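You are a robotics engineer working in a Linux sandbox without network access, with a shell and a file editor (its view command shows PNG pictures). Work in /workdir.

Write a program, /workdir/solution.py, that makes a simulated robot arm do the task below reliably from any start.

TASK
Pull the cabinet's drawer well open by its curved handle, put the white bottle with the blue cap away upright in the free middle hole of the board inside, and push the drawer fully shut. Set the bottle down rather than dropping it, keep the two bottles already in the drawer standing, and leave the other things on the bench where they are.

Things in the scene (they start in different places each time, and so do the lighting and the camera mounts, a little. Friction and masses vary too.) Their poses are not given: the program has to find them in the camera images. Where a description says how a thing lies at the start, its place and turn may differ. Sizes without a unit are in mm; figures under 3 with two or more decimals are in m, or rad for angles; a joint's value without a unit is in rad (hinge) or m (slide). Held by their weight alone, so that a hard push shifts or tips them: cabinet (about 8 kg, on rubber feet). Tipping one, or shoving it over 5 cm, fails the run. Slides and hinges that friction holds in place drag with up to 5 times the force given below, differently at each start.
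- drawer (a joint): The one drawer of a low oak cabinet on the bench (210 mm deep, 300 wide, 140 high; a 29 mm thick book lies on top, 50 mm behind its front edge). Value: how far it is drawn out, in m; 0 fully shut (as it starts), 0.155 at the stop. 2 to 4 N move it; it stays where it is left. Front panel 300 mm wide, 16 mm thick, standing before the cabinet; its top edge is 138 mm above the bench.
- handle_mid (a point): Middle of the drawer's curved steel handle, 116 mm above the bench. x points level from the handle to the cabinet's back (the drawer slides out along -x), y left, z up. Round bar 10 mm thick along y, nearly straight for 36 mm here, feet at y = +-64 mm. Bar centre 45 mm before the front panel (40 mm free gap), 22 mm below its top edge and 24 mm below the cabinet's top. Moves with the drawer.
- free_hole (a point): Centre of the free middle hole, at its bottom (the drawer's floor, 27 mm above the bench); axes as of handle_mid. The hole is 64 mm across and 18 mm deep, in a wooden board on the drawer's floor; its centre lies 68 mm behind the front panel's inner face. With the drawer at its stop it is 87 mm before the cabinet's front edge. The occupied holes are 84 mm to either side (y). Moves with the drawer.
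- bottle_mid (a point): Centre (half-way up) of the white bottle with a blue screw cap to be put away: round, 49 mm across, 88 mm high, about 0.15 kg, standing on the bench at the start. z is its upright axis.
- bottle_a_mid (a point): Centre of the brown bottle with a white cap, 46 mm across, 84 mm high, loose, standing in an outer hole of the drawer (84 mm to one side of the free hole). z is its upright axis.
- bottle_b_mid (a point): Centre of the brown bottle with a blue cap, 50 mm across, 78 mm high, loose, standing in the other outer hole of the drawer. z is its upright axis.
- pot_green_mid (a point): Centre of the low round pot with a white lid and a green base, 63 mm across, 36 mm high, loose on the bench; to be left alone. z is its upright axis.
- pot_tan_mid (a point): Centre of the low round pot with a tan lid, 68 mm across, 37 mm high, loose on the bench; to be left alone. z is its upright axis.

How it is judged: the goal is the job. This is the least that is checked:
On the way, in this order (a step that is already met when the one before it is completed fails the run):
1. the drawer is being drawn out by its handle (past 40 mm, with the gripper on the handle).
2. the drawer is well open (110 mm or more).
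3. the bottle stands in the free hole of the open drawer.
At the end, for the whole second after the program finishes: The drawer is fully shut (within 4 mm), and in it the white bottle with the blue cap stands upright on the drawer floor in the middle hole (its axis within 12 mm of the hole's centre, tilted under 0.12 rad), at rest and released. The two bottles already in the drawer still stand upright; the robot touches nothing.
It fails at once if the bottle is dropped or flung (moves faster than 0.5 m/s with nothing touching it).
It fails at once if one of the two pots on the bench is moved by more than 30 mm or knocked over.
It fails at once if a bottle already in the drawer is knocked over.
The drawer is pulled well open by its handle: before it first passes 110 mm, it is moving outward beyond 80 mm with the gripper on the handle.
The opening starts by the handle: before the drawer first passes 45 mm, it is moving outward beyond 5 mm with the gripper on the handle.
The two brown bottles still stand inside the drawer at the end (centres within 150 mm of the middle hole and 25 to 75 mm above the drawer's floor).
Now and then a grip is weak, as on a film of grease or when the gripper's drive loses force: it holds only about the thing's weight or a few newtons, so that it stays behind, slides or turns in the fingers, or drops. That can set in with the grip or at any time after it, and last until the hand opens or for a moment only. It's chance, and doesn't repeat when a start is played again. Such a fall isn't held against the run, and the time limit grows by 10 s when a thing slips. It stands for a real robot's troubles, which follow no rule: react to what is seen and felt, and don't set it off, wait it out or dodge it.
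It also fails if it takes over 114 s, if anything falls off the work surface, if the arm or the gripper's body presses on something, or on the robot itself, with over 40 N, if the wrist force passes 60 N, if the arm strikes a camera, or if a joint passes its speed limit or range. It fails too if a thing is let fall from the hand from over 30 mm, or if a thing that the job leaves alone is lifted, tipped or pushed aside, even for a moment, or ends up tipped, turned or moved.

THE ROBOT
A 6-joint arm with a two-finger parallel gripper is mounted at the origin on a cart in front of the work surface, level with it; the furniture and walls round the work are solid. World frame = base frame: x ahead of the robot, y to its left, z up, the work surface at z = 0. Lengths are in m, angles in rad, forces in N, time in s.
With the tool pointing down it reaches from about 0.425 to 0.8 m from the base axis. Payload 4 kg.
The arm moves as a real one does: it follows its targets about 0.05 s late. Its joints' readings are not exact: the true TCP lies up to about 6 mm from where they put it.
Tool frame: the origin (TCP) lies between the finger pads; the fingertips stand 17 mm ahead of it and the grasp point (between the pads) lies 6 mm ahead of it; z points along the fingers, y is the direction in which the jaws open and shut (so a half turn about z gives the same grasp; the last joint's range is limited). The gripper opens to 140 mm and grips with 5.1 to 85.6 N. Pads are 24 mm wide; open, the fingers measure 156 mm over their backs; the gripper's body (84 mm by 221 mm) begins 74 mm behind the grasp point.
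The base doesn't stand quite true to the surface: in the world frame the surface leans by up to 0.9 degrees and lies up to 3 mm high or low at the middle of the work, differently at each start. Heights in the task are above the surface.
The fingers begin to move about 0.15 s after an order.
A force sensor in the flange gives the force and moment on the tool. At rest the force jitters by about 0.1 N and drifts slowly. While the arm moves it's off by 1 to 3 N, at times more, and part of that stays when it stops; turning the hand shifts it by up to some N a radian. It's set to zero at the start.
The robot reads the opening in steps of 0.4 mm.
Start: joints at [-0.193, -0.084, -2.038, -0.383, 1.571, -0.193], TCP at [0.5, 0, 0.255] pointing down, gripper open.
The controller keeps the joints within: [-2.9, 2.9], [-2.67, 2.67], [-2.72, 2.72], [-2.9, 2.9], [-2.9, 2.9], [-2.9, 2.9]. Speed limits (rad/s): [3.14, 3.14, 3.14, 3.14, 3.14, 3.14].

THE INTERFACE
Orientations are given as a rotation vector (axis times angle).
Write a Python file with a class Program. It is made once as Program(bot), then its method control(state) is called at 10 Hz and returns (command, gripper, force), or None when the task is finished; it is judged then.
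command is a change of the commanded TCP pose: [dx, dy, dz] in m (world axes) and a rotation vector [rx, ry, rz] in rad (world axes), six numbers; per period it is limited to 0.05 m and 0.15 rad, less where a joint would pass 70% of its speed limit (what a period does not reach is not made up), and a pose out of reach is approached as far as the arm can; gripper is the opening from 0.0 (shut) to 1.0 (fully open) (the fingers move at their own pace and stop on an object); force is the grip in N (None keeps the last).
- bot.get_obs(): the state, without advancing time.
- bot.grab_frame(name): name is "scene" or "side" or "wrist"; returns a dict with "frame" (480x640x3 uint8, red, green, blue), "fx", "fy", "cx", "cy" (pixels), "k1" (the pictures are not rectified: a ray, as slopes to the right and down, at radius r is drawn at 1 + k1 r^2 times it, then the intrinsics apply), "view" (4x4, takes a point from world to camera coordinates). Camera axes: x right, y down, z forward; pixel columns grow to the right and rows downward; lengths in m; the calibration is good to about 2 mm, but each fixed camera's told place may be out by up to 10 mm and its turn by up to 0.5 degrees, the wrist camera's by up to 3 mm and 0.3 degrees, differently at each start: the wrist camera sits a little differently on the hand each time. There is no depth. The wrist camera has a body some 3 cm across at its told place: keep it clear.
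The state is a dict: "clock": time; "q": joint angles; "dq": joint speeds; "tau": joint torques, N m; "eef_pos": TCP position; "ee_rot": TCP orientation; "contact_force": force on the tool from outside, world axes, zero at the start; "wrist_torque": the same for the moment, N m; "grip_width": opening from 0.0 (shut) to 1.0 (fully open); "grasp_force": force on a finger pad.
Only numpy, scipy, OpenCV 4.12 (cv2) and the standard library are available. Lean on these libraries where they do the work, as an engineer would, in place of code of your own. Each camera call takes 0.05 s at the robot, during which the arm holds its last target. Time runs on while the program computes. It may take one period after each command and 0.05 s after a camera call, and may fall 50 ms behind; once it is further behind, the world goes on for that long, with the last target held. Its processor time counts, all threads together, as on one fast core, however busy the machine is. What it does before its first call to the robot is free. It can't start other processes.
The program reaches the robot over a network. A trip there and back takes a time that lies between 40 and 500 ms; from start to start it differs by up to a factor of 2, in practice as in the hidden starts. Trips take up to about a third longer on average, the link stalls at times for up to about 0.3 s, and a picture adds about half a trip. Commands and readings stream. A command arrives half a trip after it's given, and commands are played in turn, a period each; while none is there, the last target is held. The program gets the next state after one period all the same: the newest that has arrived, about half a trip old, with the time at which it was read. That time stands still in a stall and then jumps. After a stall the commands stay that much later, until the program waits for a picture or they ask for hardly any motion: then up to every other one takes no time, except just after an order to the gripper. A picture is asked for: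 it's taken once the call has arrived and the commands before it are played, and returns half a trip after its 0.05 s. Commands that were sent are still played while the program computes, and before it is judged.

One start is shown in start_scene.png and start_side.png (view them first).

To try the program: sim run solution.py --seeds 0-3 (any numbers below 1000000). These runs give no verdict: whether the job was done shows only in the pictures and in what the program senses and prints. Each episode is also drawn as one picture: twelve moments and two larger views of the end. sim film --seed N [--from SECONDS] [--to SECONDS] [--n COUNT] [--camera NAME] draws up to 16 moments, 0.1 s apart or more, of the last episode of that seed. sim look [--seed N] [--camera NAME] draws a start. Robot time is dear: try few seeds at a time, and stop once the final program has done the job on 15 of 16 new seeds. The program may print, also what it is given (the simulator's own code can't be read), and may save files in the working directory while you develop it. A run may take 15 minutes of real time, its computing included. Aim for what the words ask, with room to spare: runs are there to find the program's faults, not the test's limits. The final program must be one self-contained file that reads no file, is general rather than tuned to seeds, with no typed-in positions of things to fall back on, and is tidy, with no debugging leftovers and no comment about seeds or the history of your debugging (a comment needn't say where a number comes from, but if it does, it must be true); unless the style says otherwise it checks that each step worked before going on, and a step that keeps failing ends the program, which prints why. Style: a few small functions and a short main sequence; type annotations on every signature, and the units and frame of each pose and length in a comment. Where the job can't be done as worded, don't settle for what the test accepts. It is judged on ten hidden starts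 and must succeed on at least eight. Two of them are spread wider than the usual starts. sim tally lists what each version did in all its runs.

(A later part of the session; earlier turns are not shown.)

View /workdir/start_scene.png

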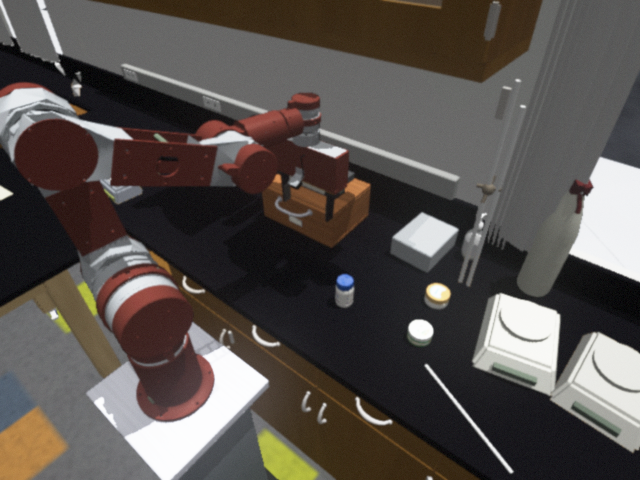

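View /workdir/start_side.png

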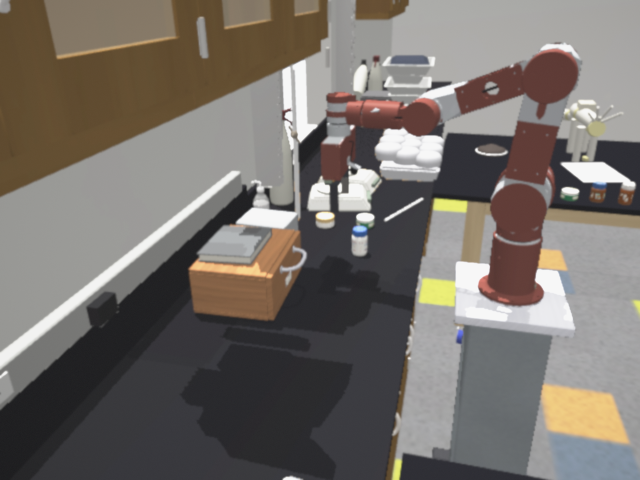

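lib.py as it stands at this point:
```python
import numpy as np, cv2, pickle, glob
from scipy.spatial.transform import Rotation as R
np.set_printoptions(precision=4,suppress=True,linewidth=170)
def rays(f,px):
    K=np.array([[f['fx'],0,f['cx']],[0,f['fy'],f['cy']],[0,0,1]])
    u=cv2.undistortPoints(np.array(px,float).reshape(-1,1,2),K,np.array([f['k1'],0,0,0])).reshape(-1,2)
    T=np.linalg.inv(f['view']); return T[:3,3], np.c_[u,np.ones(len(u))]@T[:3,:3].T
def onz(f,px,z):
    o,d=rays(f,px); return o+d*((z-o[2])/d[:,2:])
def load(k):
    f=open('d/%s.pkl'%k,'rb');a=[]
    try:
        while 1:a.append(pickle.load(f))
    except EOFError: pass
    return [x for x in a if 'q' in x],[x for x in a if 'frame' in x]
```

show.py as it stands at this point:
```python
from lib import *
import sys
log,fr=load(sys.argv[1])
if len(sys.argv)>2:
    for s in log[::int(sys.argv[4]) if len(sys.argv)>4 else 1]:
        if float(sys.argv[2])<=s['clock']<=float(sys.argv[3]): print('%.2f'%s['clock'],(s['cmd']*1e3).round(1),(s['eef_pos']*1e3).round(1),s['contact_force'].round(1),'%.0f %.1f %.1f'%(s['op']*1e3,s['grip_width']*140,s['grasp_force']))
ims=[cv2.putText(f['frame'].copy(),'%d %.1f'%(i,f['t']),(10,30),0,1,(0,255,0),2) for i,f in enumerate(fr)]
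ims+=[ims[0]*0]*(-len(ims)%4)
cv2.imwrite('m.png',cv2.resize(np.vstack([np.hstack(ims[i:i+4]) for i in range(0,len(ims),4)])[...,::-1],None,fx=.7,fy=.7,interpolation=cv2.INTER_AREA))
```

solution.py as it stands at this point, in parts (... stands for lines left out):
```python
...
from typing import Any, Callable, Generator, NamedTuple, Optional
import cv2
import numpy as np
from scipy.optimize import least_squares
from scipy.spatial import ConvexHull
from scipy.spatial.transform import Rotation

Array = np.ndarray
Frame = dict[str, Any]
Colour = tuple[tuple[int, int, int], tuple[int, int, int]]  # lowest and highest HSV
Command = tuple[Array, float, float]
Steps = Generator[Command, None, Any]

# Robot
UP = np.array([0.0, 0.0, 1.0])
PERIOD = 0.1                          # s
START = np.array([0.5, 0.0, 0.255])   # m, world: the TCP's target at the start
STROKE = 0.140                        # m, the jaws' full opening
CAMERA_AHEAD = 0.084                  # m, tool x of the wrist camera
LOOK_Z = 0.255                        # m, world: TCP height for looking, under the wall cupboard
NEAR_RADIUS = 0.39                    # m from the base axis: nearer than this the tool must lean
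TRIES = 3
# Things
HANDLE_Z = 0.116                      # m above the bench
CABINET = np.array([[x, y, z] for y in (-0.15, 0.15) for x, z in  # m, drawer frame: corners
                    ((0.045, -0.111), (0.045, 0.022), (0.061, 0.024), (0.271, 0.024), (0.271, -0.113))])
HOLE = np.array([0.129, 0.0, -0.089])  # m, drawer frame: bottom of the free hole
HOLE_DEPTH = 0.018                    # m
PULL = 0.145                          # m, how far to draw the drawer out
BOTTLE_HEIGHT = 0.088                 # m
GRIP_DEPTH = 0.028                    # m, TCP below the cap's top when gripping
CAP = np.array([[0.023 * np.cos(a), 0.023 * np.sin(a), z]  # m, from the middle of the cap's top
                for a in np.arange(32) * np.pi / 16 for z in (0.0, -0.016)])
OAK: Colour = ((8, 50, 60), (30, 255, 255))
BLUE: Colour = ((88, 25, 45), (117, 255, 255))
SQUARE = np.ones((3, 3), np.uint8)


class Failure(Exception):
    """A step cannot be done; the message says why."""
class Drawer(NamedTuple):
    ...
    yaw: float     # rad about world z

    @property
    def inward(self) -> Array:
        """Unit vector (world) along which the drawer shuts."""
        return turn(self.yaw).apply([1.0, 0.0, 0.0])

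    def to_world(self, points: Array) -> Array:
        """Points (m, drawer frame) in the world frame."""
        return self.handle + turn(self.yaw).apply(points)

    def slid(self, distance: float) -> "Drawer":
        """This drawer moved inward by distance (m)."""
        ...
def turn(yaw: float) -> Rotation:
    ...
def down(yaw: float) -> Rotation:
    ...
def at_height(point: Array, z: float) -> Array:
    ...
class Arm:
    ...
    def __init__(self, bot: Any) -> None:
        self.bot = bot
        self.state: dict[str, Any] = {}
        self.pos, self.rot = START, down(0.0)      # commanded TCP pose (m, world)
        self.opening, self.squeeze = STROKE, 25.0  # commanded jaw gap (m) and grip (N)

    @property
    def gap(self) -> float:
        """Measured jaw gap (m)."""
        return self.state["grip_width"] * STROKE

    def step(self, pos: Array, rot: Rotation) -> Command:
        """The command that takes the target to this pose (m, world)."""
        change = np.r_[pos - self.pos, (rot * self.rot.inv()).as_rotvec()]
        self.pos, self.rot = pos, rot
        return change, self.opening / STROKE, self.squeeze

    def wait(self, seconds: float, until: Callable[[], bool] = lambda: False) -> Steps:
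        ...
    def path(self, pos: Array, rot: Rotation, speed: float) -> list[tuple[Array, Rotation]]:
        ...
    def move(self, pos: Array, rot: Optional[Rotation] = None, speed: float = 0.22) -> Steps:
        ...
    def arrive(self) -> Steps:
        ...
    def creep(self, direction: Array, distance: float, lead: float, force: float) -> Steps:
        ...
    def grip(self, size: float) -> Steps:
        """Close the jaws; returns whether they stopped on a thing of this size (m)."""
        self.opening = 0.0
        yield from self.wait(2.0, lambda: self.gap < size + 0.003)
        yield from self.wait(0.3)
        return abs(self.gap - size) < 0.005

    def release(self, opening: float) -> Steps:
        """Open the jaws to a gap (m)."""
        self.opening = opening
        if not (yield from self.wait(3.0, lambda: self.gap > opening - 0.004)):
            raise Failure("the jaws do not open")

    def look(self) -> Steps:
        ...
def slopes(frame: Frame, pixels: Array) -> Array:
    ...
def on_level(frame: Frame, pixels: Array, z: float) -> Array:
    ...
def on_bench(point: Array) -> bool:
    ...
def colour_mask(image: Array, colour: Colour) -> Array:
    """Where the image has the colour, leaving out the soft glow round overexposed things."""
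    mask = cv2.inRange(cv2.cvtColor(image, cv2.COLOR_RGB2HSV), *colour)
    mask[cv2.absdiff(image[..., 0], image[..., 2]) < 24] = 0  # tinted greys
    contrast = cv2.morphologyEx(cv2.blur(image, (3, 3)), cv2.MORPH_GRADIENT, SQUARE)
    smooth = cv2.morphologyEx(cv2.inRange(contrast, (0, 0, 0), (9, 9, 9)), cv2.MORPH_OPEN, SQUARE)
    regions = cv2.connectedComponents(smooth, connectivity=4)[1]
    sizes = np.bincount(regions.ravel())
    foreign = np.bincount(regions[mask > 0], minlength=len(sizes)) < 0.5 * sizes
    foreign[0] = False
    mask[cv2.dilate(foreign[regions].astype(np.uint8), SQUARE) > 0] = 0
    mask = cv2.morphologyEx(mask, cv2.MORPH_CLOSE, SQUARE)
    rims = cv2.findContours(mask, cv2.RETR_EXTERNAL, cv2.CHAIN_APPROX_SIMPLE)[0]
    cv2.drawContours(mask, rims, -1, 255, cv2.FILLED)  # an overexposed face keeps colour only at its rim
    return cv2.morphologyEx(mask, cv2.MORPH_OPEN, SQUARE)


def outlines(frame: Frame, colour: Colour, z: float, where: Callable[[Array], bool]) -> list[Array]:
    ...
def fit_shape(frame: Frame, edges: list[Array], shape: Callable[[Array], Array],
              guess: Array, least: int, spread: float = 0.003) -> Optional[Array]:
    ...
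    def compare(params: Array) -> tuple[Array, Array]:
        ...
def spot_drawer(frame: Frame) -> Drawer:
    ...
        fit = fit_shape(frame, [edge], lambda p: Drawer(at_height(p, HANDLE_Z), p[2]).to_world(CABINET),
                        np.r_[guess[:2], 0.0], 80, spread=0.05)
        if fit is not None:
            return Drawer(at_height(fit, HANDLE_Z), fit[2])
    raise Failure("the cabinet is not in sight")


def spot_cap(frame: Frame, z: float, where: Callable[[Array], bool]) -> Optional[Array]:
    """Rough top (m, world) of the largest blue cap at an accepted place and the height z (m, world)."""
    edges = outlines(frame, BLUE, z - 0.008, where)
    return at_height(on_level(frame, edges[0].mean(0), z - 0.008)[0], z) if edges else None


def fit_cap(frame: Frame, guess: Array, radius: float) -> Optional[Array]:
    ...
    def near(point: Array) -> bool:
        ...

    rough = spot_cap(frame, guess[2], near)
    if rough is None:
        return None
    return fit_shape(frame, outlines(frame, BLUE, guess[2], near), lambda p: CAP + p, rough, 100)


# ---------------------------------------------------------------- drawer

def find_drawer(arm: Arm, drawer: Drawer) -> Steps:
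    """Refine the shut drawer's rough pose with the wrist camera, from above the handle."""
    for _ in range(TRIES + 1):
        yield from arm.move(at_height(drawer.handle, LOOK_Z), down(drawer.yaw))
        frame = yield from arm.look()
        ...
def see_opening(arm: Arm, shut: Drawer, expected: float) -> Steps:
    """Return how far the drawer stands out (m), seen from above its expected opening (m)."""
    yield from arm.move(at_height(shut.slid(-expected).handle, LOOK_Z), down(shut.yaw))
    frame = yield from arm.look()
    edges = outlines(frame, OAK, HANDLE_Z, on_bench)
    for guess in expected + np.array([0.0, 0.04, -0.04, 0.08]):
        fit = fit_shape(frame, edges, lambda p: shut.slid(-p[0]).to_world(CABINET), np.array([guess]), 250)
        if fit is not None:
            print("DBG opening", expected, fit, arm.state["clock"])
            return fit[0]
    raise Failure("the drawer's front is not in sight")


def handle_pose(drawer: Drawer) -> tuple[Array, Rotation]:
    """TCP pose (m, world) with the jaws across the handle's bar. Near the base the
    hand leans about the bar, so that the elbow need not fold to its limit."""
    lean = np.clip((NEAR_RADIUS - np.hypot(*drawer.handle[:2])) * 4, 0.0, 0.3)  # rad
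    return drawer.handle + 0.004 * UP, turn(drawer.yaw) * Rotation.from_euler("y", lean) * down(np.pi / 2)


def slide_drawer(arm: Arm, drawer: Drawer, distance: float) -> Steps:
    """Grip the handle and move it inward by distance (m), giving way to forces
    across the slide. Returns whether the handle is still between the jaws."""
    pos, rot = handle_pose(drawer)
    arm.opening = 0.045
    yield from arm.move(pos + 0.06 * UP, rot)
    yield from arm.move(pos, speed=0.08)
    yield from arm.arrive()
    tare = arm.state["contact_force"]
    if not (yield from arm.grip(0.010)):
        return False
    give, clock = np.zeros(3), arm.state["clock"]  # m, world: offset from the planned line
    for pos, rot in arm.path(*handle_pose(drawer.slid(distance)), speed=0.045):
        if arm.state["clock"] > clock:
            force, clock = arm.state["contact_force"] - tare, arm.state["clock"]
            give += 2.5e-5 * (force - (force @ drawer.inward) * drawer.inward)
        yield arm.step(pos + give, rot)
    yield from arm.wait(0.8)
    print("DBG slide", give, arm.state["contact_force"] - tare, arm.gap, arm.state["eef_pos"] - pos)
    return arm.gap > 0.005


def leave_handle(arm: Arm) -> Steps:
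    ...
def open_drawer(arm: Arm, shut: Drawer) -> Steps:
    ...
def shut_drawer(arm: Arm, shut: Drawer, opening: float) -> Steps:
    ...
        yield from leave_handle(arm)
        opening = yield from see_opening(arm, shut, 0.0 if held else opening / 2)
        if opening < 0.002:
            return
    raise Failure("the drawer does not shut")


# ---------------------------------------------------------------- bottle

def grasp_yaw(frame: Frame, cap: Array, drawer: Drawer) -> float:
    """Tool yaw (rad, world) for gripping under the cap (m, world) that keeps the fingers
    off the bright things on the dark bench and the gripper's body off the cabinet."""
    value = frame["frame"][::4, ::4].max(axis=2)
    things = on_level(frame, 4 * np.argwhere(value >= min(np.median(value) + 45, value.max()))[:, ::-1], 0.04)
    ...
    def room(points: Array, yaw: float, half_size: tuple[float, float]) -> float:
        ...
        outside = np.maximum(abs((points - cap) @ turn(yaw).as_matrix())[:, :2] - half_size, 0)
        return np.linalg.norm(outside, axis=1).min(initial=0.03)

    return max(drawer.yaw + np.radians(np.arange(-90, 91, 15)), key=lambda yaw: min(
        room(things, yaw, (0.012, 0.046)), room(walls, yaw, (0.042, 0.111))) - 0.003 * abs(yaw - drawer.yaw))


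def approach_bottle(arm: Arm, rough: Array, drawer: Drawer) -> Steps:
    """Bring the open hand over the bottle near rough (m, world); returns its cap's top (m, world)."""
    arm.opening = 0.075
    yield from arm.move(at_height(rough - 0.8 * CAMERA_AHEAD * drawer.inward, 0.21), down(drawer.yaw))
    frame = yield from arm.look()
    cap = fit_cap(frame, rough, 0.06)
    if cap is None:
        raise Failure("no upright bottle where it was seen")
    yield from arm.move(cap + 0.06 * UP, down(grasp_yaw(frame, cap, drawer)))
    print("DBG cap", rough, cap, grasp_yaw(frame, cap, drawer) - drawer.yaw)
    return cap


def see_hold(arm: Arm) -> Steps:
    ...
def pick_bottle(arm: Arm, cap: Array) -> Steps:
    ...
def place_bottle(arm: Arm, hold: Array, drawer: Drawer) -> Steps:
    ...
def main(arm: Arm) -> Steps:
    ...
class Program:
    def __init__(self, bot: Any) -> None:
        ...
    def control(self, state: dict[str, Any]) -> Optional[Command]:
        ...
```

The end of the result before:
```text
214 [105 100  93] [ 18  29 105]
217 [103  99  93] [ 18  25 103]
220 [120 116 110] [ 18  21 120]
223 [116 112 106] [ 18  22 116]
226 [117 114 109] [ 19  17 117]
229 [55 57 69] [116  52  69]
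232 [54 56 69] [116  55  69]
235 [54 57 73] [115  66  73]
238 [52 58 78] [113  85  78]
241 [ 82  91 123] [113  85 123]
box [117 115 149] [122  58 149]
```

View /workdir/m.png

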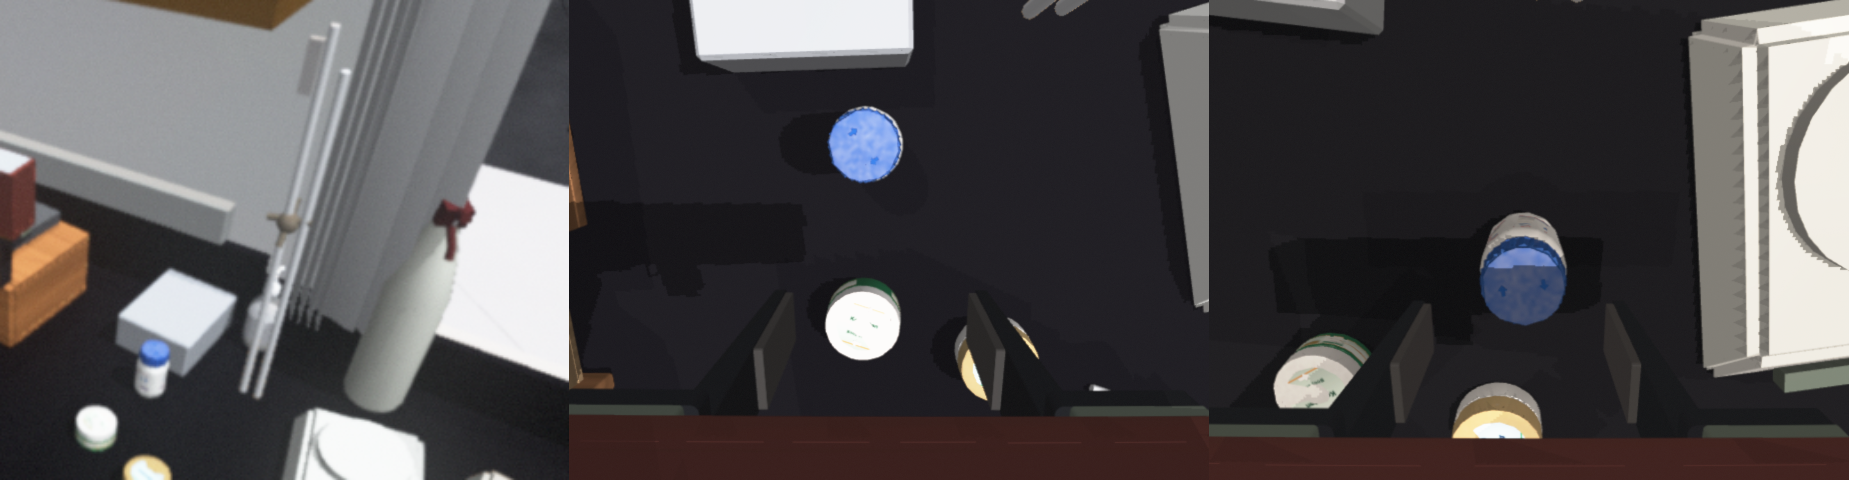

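```bash
cd /workdir; python3 - <<'E'
s=open('solution.py').read()
def rep(a,b):
    global s
    assert s.count(a)==1,a
    s=s.replace(a,b)
def cut(a,b,new):
    global s
    s=s[:s.index(a)]+new+s[s.index(b):]
rep("Colour = tuple[tuple[int, int, int], tuple[int, int, int]]  # lowest and highest HSV",
    "Colour = tuple[tuple[int, ...], tuple[int, ...], int]  # lowest HSV, highest HSV, least |red - blue|")
cut("OAK: Colour","SQUARE =",'''OAK: Colour = ((8, 50, 60), (30, 255, 255), 24)
BLUE: Colour = ((88, 25, 45), (119, 255, 255), 24)
STRONG_BLUE: Colour = ((100, 75, 45), (119, 255, 255), 24)  # tells the cap from tinted whites
FAINT_BLUE: Colour = ((88, 25, 40), (125, 255, 255), 9)     # enough against the drawer's wood
''')
rep("    mask = cv2.inRange(cv2.cvtColor(image, cv2.COLOR_RGB2HSV), *colour)\n    mask[cv2.absdiff(image[..., 0], image[..., 2]) < 24] = 0  # tinted greys",
    "    low, high, tint = colour\n    mask = cv2.inRange(cv2.cvtColor(image, cv2.COLOR_RGB2HSV), low, high)\n    mask[cv2.absdiff(image[..., 0], image[..., 2]) < tint] = 0")
rep("TRIES = 3\n","GRIP, FIRM_GRIP = 25.0, 50.0          # N: usual, and after the grip was felt to fade\nTRIES = 3\n")
rep("STROKE, 25.0  #","STROKE, GRIP  #")
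rep("PULL = ","BAR = 0.010                           # m, the handle's thickness\nPULL = ")
rep("GRIP_DEPTH = ","BOTTLE_WIDTH = 0.048                  # m between the pads\nGRIP_DEPTH = ")
rep('''    def to_world(self''','''    @property
    def seat(self) -> Array:
        """Where the cap's top is (m, world) when the bottle stands in the free hole."""
        return self.to_world(HOLE) + BOTTLE_HEIGHT * UP

    def to_world(self''')
rep('''    def step(self''','''    def holds(self, size: float) -> bool:
        """Whether the jaws rest on a thing of this size (m)."""
        return abs(self.gap - size) < 0.007

    def step(self''')
rep("        return abs(self.gap - size) < 0.005\n","        return self.holds(size)\n")
rep('''        self.opening = opening
        if not (yield from self.wait(3.0, lambda: self.gap > opening - 0.004)):''','''        self.opening, self.squeeze = opening, GRIP
        if not (yield from self.wait(3.0, lambda: self.gap > opening - 0.004)):''')
cut("def spot_cap(","# ---------------------------------------------------------------- drawer",'''def spot_bottle(bot: Any, drawer: Drawer) -> Array:
    """Rough top (m, world) of the blue cap on the bench outside the drawer, from a fixed camera."""
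    def outside(point: Array) -> bool:
        x, y, _ = turn(-drawer.yaw).apply(point - drawer.handle)  # m, drawer frame
        return on_bench(point) and (x < 0.03 or abs(y) > 0.15)

    for camera in ("scene", "side"):
        frame = bot.grab_frame(camera)
        edges = outlines(frame, STRONG_BLUE, BOTTLE_HEIGHT, outside)
        if edges:
            return cap_top(frame, edges[0], BOTTLE_HEIGHT)
    raise Failure("the bottle is not in sight on the bench")


def cap_top(frame: Frame, edge: Array, z: float) -> Array:
    """Rough top (m, world) of a cap with this outline (pixels) and its top at z (m, world)."""
    return at_height(on_level(frame, edge.mean(0), z + CAP[:, 2].mean())[0], z)


def fit_cap(frame: Frame, guess: Array, radius: float, colour: Colour = BLUE) -> Optional[Array]:
    """Top (m, world) of an upright blue cap seen within radius (m) of the guess (m, world)."""
    edges = outlines(frame, colour, guess[2], lambda point: np.linalg.norm(point - guess) < radius)
    if not edges:
        return None
    cap = fit_shape(frame, edges, lambda p: CAP + p, cap_top(frame, edges[0], guess[2]), 100)
    return cap if cap is not None and abs(cap[2] - guess[2]) < 0.035 else None


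''')
rep("    for guess in expected + np.array([0.0, 0.04, -0.04, 0.08]):","    for guess in (expected, *np.linspace(0.0, PULL, 5)):")
cut("def slide_drawer(","# ---------------------------------------------------------------- bottle",'''def slide_drawer(arm: Arm, shut: Drawer, openings: list[float]) -> Steps:
    """Grip the handle at the first opening (m) and take it through the others, giving way
    to forces across the slide. Returns whether the handle is still gripped."""
    pos, rot = handle_pose(shut.slid(-openings[0]))
    arm.opening = 0.045
    yield from arm.move(pos + 0.06 * UP, rot)
    yield from arm.move(pos, speed=0.08)
    yield from arm.arrive()
    tare = arm.state["contact_force"]
    if not (yield from arm.grip(BAR)):
        return False
    for opening in openings[1:]:
        give, clock = np.zeros(3), arm.state["clock"]  # give: m, world, offset from the planned line
        for pos, rot in arm.path(*handle_pose(shut.slid(-opening)), speed=0.045):
            if arm.state["clock"] > clock:
                force, clock = arm.state["contact_force"] - tare, arm.state["clock"]
                give += GIVE * (force - (force @ shut.inward) * shut.inward)
            yield arm.step(pos + give, rot)
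    yield from arm.wait(0.8)
    print("DBG slide", give, arm.state["contact_force"] - tare, arm.gap)
    return arm.holds(BAR)


def leave_handle(arm: Arm) -> Steps:
    """Let go of the handle and rise clear of the cabinet."""
    yield from arm.release(0.036)
    yield from arm.move(arm.pos + 0.07 * UP)


def open_drawer(arm: Arm, shut: Drawer) -> Steps:
    """Pull the drawer out by its handle and return its opening (m)."""
    opening = 0.0
    for _ in range(TRIES):
        held = yield from slide_drawer(arm, shut, [max(opening, AJAR), PULL])
        yield from leave_handle(arm)
        opening = yield from see_opening(arm, shut, PULL if held else PULL / 2)
        if opening > PULL - 0.015:
            return opening
        print(f"The drawer came out only {opening * 1000:.0f} mm.")
    raise Failure("the drawer does not come open")


def shut_drawer(arm: Arm, shut: Drawer, opening: float) -> Steps:
    """Push the drawer in from its opening (m) up to its stop, and see that it is shut."""
    for _ in range(TRIES):
        run_up = [0.025] if opening < 0.02 else []  # the stop is felt as a rise over the sliding drag
        held = yield from slide_drawer(arm, shut, [max(opening, AJAR), *run_up, AJAR])
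        if held:
            felt = yield from arm.creep(shut.inward, 0.018, lead=0.0011, force=8.0)
            print("DBG felt", felt, (arm.state["eef_pos"] - shut.handle) @ shut.inward)
            yield arm.step(arm.pos - 0.001 * shut.inward, arm.rot)
        yield from leave_handle(arm)
        opening = yield from see_opening(arm, shut, 0.0 if held else PULL / 2)
        if opening < 0.002:
            return
        print(f"The drawer still stands {opening * 1000:.0f} mm open.")
    raise Failure("the drawer does not shut")


''')
rep("BOTTLE_HEIGHT = ","AJAR = 0.006                          # m: nearer to shut than this, the hand goes by feel\nBOTTLE_HEIGHT = ")
rep("TRIES = 3\n","GIVE = 2.5e-5                         # m per N and period by which the hand yields on the handle\nTRIES = 3\n")
cut("def approach_bottle(","class Program",'''def approach_bottle(arm: Arm, drawer: Drawer) -> Steps:
    """Bring the open hand over the bottle on the bench; returns its cap's top (m, world)."""
    rough = spot_bottle(arm.bot, drawer)
    arm.opening = 0.075
    for back in (0.8 * CAMERA_AHEAD, 0.4 * CAMERA_AHEAD, 0.0):  # m, from the bottle to the TCP
        yield from arm.move(at_height(rough - back * drawer.inward, 0.21), down(drawer.yaw))
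        frame = yield from arm.look()
        cap = fit_cap(frame, rough, 0.06)
        print("DBG cap", rough, cap)
        if cap is not None and cap[2] > BOTTLE_HEIGHT - 0.025:
            yield from arm.move(cap + 0.06 * UP, down(grasp_yaw(frame, cap, drawer)))
            return cap
    raise Failure("the bottle is not seen standing upright")


def see_hold(arm: Arm) -> Steps:
    """Return the cap's top in the hand (m, tool frame), or None if it is not seen there."""
    cap = fit_cap((yield from arm.look()), arm.pos + GRIP_DEPTH * UP, 0.035)
    yield from arm.wait(PERIOD)
    print("DBG hold", None if cap is None else arm.rot.inv().apply(cap - arm.pos), round(arm.gap, 4), arm.state["clock"])
    return None if cap is None else arm.rot.inv().apply(cap - arm.pos)


def set_down(arm: Arm, lowest: float) -> Steps:
    """Lower the bottle until it is felt to stand, or the TCP is at the height lowest (m, world); let go."""
    yield from arm.arrive()
    felt = yield from arm.creep(-UP, max(arm.pos[2] - lowest, 0.0), lead=0.0035, force=4.0)
    print("DBG set", felt, arm.state["eef_pos"][2] - lowest)
    yield arm.step(at_height(arm.pos, arm.state["eef_pos"][2] - 0.001), arm.rot)
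    yield from arm.release(0.072)


def pick_bottle(arm: Arm, cap: Array) -> Steps:
    """Grip the bottle under its cap's top (m, world) and lift it a little, afresh if it slips.
    Returns the cap's top in the hand (m, tool frame)."""
    for _ in range(TRIES + 1):
        seen = fit_cap((yield from arm.look()), cap, 0.04)
        if seen is not None:
            cap, grasp = seen, seen - GRIP_DEPTH * UP
            yield from arm.move(at_height(grasp, arm.pos[2]))
            yield from arm.move(grasp, speed=0.1)
            yield from arm.arrive()
            if (yield from arm.grip(BOTTLE_WIDTH)):
                yield from arm.move(grasp + 0.02 * UP, speed=0.08)
                hold = yield from see_hold(arm)
                if hold is not None and abs(hold[0]) < 0.006 and hold[2] < 0.01 - GRIP_DEPTH:
                    return hold
            print("The bottle did not come up firmly.")
            yield from set_down(arm, grasp[2] + 0.003)
        yield from arm.move(cap + 0.04 * UP)
    raise Failure("the bottle cannot be picked up")


def carry(arm: Arm, pos: Array, rot: Rotation, speed: float) -> Steps:
    """Move the held bottle with the TCP to a pose (m, world) at a mean speed (m/s), gripping
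    harder if the grip fades. Returns whether the bottle is still held."""
    for pose in arm.path(pos, rot, speed):
        if not arm.holds(BOTTLE_WIDTH) and pose[0][2] < arm.pos[2] - 0.001:
            return False  # never come down onto a fallen bottle
        if arm.state["grasp_force"] < 0.7 * GRIP:
            arm.squeeze = FIRM_GRIP
        yield arm.step(*pose)
    return arm.holds(BOTTLE_WIDTH)


def place_bottle(arm: Arm, hold: Array, drawer: Drawer) -> Steps:
    """Carry the bottle, its cap's top at hold (m, tool frame), to the hole and set it down."""
    rot = down(drawer.yaw)
    goal = drawer.seat - rot.apply(hold)  # m, world: the TCP when the bottle stands in the hole
    high = goal + 0.145 * UP              # m, world: the TCP when the bottle clears the front panel
    if not ((yield from carry(arm, at_height(arm.pos, high[2]), arm.rot, 0.2))
            and (yield from carry(arm, high, rot, 0.2))
            and (yield from carry(arm, goal + (HOLE_DEPTH + 0.024) * UP, rot, 0.12))):
        print("The bottle slipped out of the hand.")
        yield from arm.release(0.072)
        return
    now = yield from see_hold(arm)
    if now is not None:
        slipped = np.clip(now[2] - hold[2], 0.0, 0.019)  # m, down between the pads
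        yield from arm.move(goal + (HOLE_DEPTH + 0.005 + slipped) * UP, speed=0.05)
    yield from set_down(arm, goal[2] - 0.005)


def stow_bottle(arm: Arm, drawer: Drawer) -> Steps:
    """Put the bottle into the open drawer's free hole, and see that it stands there."""
    cap = None  # m, world: the cap's top, once the bottle is in the drawer
    for _ in range(TRIES):
        if cap is None:
            cap = yield from approach_bottle(arm, drawer)
        hold = yield from pick_bottle(arm, cap)
        yield from place_bottle(arm, hold, drawer)
        yield from arm.move(drawer.seat + 0.08 * UP, down(drawer.yaw), speed=0.15)
        cap = fit_cap((yield from arm.look()), drawer.seat, 0.045, FAINT_BLUE)
        print("DBG seated", None if cap is None else cap - drawer.seat)
        if cap is not None and np.linalg.norm((cap - drawer.seat)[:2]) < 0.011 and cap[2] < drawer.seat[2] + 0.008:
            return
        print("The bottle is not seated in the hole.")
    raise Failure("the bottle does not go into the hole")


def main(arm: Arm) -> Steps:
    """The whole job."""
    shut = yield from find_drawer(arm, spot_drawer(arm.bot.grab_frame("side")))
    opening = yield from open_drawer(arm, shut)
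    yield from stow_bottle(arm, shut.slid(-opening))
    yield from shut_drawer(arm, shut, opening)
    print("Done: the bottle is put away and the drawer is shut.")


''')
open('solution.py','w').write(s)
E
python3 -c "
from lib import *
import solution as S
for p in sorted(glob.glob('d/r*')):
    log,fr=load(p[2:-4])
    if len(fr)!=10: continue
    f=fr[8];g=[s for s in log if s['clock']<f['t']][-1]['cmd']-[0,0,.08]
    q=np.array([s['q'] for s in log])
    print(p,S.fit_cap(f,g,.045,S.FAINT_BLUE)-g,[int(cv2.contourArea(e)) for i in(0,1) for e in S.outlines(fr[i],S.STRONG_BLUE,.088,S.on_bench)],q[:,2].min().round(2),abs(q[:,5]).max().round(2),[round(s['clock'],1) for s in log if s['op']==0 and .1<s['grasp_force']<20])
"
cat > inj.py <<'E'

# fault injection: short pull, bottle left behind, misplaced on the rim, drawer left ajar
_n={'slide':0,'grip':0,'place':0,'creep':0}
_s=slide_drawer
def slide_drawer(arm,shut,o):
    _n['slide']+=1
    if _n['slide']==1: arm.squeeze=5.1; o=[o[0],0.1]
    return (yield from _s(arm,shut,o))
_g=Arm.grip
def _grip(self,size):
    if size>.02:
        _n['grip']+=1
        if _n['grip']==1:
            self.opening=.051; yield from self.wait(1); return True
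    return (yield from _g(self,size))
Arm.grip=_grip
_p=place_bottle
def place_bottle(arm,hold,d):
    _n['place']+=1
    return (yield from _p(arm,hold,d.slid(OFF) if _n['place']==1 else d))
_c=Arm.creep
def _creep(self,d,dist,lead,force):
    if force>6:
        _n['creep']+=1
        if _n['creep']==1: return False
    return (yield from _c(self,d,dist,lead,force))
Arm.creep=_creep
OFF=0.014
E
cat solution.py inj.py tail.py > devi.py; sim run devi.py --seeds 40
```

```text
d/r039223.pkl [0.001  0.0002 0.0017] [197, 106] -2.42 1.4 [6.3, 37.6]
d/r060599.pkl [0.0004 0.0005 0.0006] [259, 123] -2.48 1.38 []
d/r077022.pkl [ 0.0003 -0.0001  0.0011] [299, 42] -2.48 1.46 []
d/r147493.pkl [0.0002 0.0003 0.003 ] [361, 74] -2.62 1.66 [7.1]
d/r243855.pkl [0.0007 0.0003 0.0004] [257, 48] -2.36 1.28 [7.3]
d/r368726.pkl [0.0009 0.0002 0.0015] [262, 91] -2.45 1.47 [7.0, 22.9, 23.0, 23.1, 23.2, 23.3, 23.4, 23.5, 39.8]
d/r418650.pkl [ 0.0012 -0.0002  0.0006] [232, 91] -2.5 1.7 []
d/r436019.pkl [ 0.0003 -0.      0.0009] [290, 97] -2.51 1.81 [6.1]
d/r438164.pkl [0.0003 0.     0.0006] [266] -2.46 1.48 []
d/r506851.pkl [0.0014 0.0002 0.0017] [239, 78] -2.48 1.67 []
d/r613600.pkl [-0.0003  0.0009 -0.0026] [287, 65] -2.62 1.65 [28.6]
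d/r626349.pkl [ 0.0008 -0.0003 -0.0009] [244, 62] -2.27 1.62 [22.7]
d/r700103.pkl [0.0005 0.0009 0.0024] [249, 79] -2.55 1.45 [6.5]
d/r816651.pkl [ 0.0005  0.001  -0.0012] [282, 121] -2.57 1.71 [6.2]
d/r861463.pkl [0.0016 0.0006 0.0008] [320, 55] -2.6 2.35 [5.9]
d/r890258.pkl [0.0015 0.0002 0.0014] [309, 43] -2.2 1.4 [6.7, 39.6]
seed 40: ran (104.06 s)
  peaks (forces smoothed over 0.04 s; joint_speed as a share of its limit): {'wrist_N': 27.85, 'joint_speed': 0.39}
  printed:
    log r746606
    DBG drawer Drawer(handle=array([0.5854, 0.0993, 0.116 ]), yaw=np.float64(-0.13124830327855083)) [ 0.5823  0.1033  0.1047 -0.1096]
    DBG slide [ 0.0001  0.0006 -0.0001] [ 3.5989 -0.5993  5.5137] 0.00969315107503916
    DBG opening 0.145 [0.1017] 13.825
    The drawer came out only 102 mm.
    DBG slide [ 0.0001  0.0007 -0.0003] [ 2.9636 -2.4453  5.8133] 0.008917698989036027
    DBG opening 0.145 [0.1452] 24.7917
    DBG cap [ 0.5216 -0.411   0.088 ] [ 0.5038 -0.4186  0.087 ]
    DBG hold [ 0.0001 -0.001  -0.0076] 0.0512 36.2333
    The bottle did not come up firmly.
    DBG set False 0.00028597107793004034
    DBG hold [-0.0001 -0.0024 -0.0268] 0.0473 46.2667
    DBG hold [ 0.0003 -0.0024 -0.0267] 0.0473 52.4333
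    DBG set True 0.02518875260172375
    DBG seated [ 0.0127 -0.0025  0.0024]
    The bottle is not seated in the hole.
    DBG hold [ 0.0001 -0.0024 -0.0286] 0.0473 63.0333
    DBG hold [ 0.0006 -0.0024 -0.0288] 0.0473 66.6
    DBG set True 0.00713487541800327
    DBG seated [0.0009 0.0002 0.0017]
    DBG slide [-0.     -0.0001 -0.0026] [-3.7902 -1.7288  0.2877] 0.008917698989036027
    DBG felt False -0.00489675829718057
    DBG opening 0.0 [0.0069] 85.9667
    The drawer still stands 7 mm open.
    DBG slide [ 0.      0.0001 -0.    ] [-3.1539 -0.788   5.0879] 0.009305425032037592
    DBG felt True 0.0014061112332886556
    DBG opening 0.0 [-0.] 101.8333
    Done: the bottle is put away and the drawer is shut.
seed 40 drawn, picture: /workdir/pics/film_31_40.png
1 run
```

```bash
cd /workdir; python3 show.py r368726 22.5 24.6; sim film --seed 40 --from 53 --to 73 --n 16 --camera wrist
```

```text
22.50 [ 433.6 -164.2   58.9] [ 433.6 -164.1   59.3] [1.1 1.2 0.5] 0 74.8 0.0
22.60 [ 433.6 -164.2   58.9] [ 433.7 -164.2   59.4] [0.9 1.  0.4] 0 62.8 0.0
22.70 [ 433.6 -164.2   58.9] [ 433.7 -164.2   59.4] [0.9 0.9 0.1] 0 46.9 25.0
22.80 [ 433.6 -164.2   58.9] [ 433.6 -164.2   59.4] [0.9 0.7 0. ] 0 46.9 25.0
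22.90 [ 433.6 -164.2   58.9] [ 433.6 -164.2   59.4] [ 1.2  0.7 -0. ] 0 47.3 6.0
23.00 [ 433.6 -164.2   60.8] [ 433.7 -164.2   59.4] [ 1.3  0.7 -0.2] 0 47.3 3.2
23.10 [ 433.6 -164.2   65.8] [ 433.6 -164.2   59.4] [ 1.2  0.6 -0.1] 0 47.3 3.2
23.20 [ 433.6 -164.2   72. ] [ 433.6 -164.2   59.4] [1.2 0.4 0.1] 0 47.3 3.2
23.30 [ 433.6 -164.2   77. ] [ 433.6 -164.2   59.4] [1.  0.5 0.1] 0 47.3 3.2
23.40 [ 433.6 -164.2   78.9] [ 433.6 -164.2   59.4] [ 1.3  0.5 -0.1] 0 47.3 3.2
23.50 [ 433.6 -164.2   78.9] [ 433.4 -164.    61. ] [ 1.3  0.6 -0.1] 0 47.3 3.2
23.60 [ 433.6 -164.2   78.9] [ 432.9 -163.5   65.4] [ 0.9  1.  -2.7] 0 46.9 25.0
23.70 [ 433.6 -164.2   78.9] [ 433.1 -163.7   72. ] [ 0.1  0.4 -1.3] 0 46.9 25.0
23.80 [ 433.6 -164.2   78.9] [ 433.5 -164.1   77.8] [ 0.3 -0.6 -0.5] 0 46.9 25.0
24.48 [ 433.6 -164.2   82.9] [ 433.5 -164.    79.3] [ 0.2  0.4 -1.1] 0 46.9 25.0
24.58 [ 433.6 -164.2   94.5] [ 433.5 -164.    79.3] [-0.1  0.4 -0.9] 0 46.9 25.0
picture: /workdir/pics/part_0_40.png
```

View /workdir/pics/part_0_40.png

```bash
cd /workdir; grep -n DBG solution.py; wc -l solution.py
```

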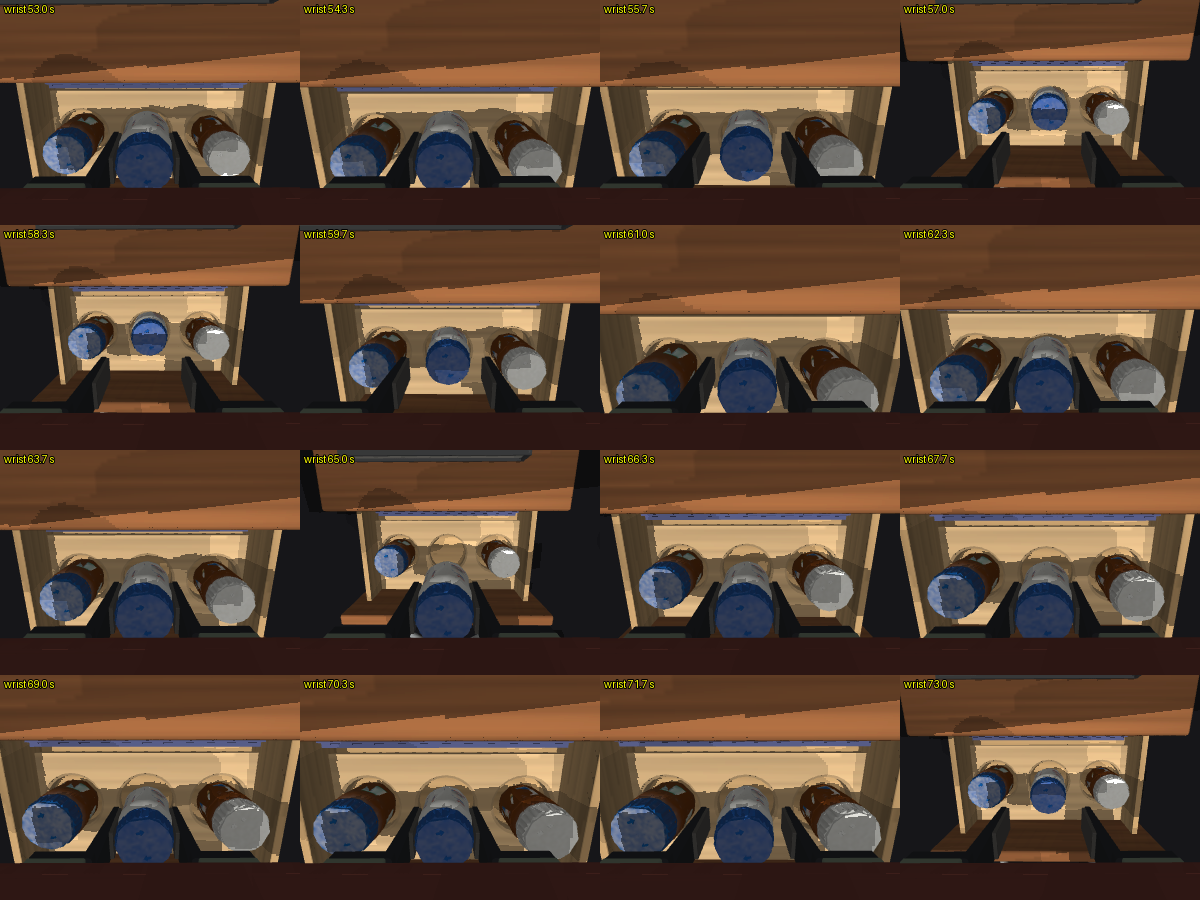

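```text
308:        print("DBG drawer", drawer, fit)
327:            print("DBG opening", expected, fit, arm.state["clock"])
358:    print("DBG slide", give, arm.state["contact_force"] - tare, arm.gap)
388:            print("DBG felt", felt, (arm.state["eef_pos"] - shut.handle) @ shut.inward)
425:        print("DBG cap", rough, cap)
436:    print("DBG hold", None if cap is None else arm.rot.inv().apply(cap - arm.pos), round(arm.gap, 4), arm.state["clock"])
444:    print("DBG set", felt, arm.state["eef_pos"][2] - lowest)
510:        print("DBG seated", None if cap is None else cap - drawer.seat)
537 solution.py
```

```bash
cd /workdir; cat > t4.py <<'E'
from lib import *
import solution as S,sys
ims=[]
a=np.linspace(0,2*np.pi,40)
for p in sys.argv[1:] or [p[2:-4] for p in sorted(glob.glob('d/r*'))]:
    log,fr=load(p)
    if len(fr)<10: continue
    i=-3 if p=='r746606' else -2
    f=fr[i];g=[s for s in log if s['clock']<f['t']][-1]['cmd']-[0,0,.08]
    c=S.fit_cap(f,g,.045,S.FAINT_BLUE)
    P=c-[0,0,.07]+.032*np.c_[np.cos(a),np.sin(a),0*a];v=P@f['view'][:3,:3].T+f['view'][:3,3];u=v[:,:2]/v[:,2:]*f['fx']+[f['cx'],f['cy']]
    im=cv2.resize(f['frame'][185:330,160:480],None,fx=1.5,fy=1.5,interpolation=cv2.INTER_CUBIC)
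    for q in (u-[160,185])*1.5: cv2.circle(im,tuple(q.round().astype(int)),1,(255,0,0),-1)
    ims.append(cv2.putText(im,p,(5,15),0,.5,(0,255,0)))
ims+=[ims[0]*0]*(-len(ims)%3)
cv2.imwrite('m.png',np.vstack([np.hstack(ims[i:i+3]) for i in range(0,len(ims),3)])[...,::-1])
E
python3 t4.py
```

View /workdir/m.png

```text
Traceback (most recent call last):
  File "/workdir/t4.py", line 11, in <module>
    P=c-[0,0,.07]+.032*np.c_[np.cos(a),np.sin(a),0*a];v=P@f['view'][:3,:3].T+f['view'][:3,3];u=v[:,:2]/v[:,2:]*f['fx']+[f['cx'],f['cy']]
      ~^~~~~~~~~~
TypeError: unsupported operand type(s) for -: 'NoneType' and 'list'
```

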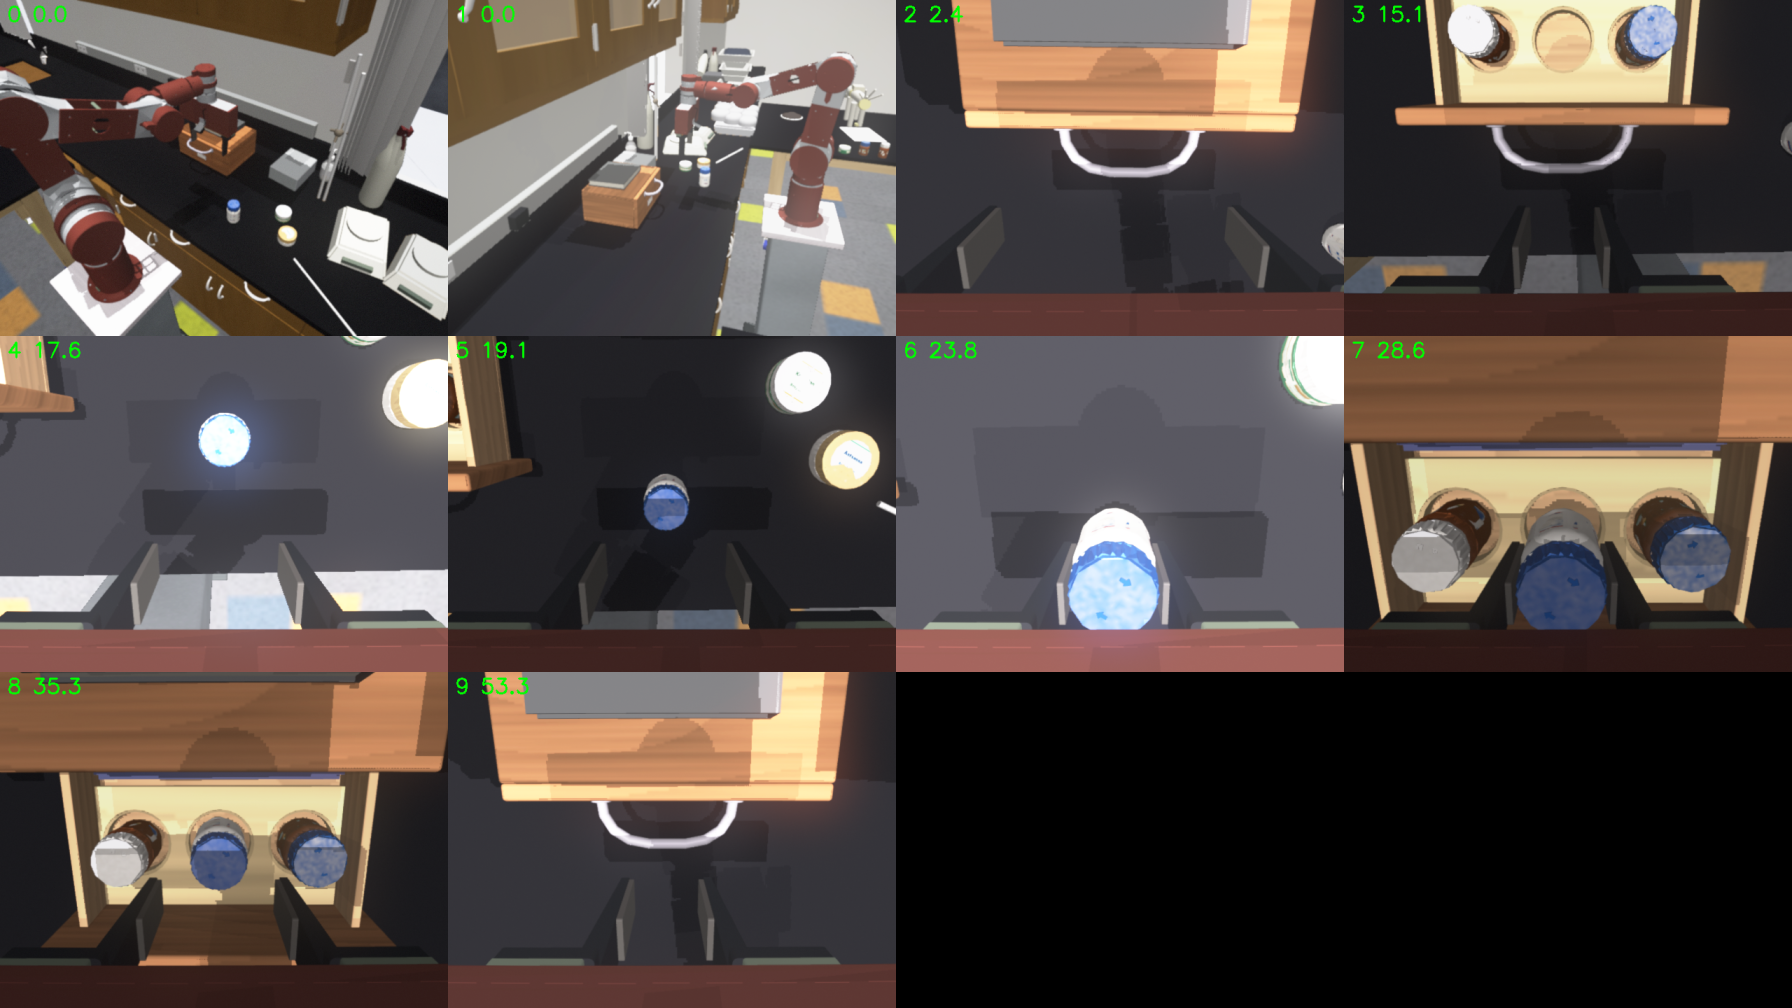

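```bash
cd /workdir; sed -i 's/    P=c-/    if c is None: print(p,len(fr));continue\n    P=c-/' t4.py; python3 t4.py
```

View /workdir/m.png

```text
r698678 13
```

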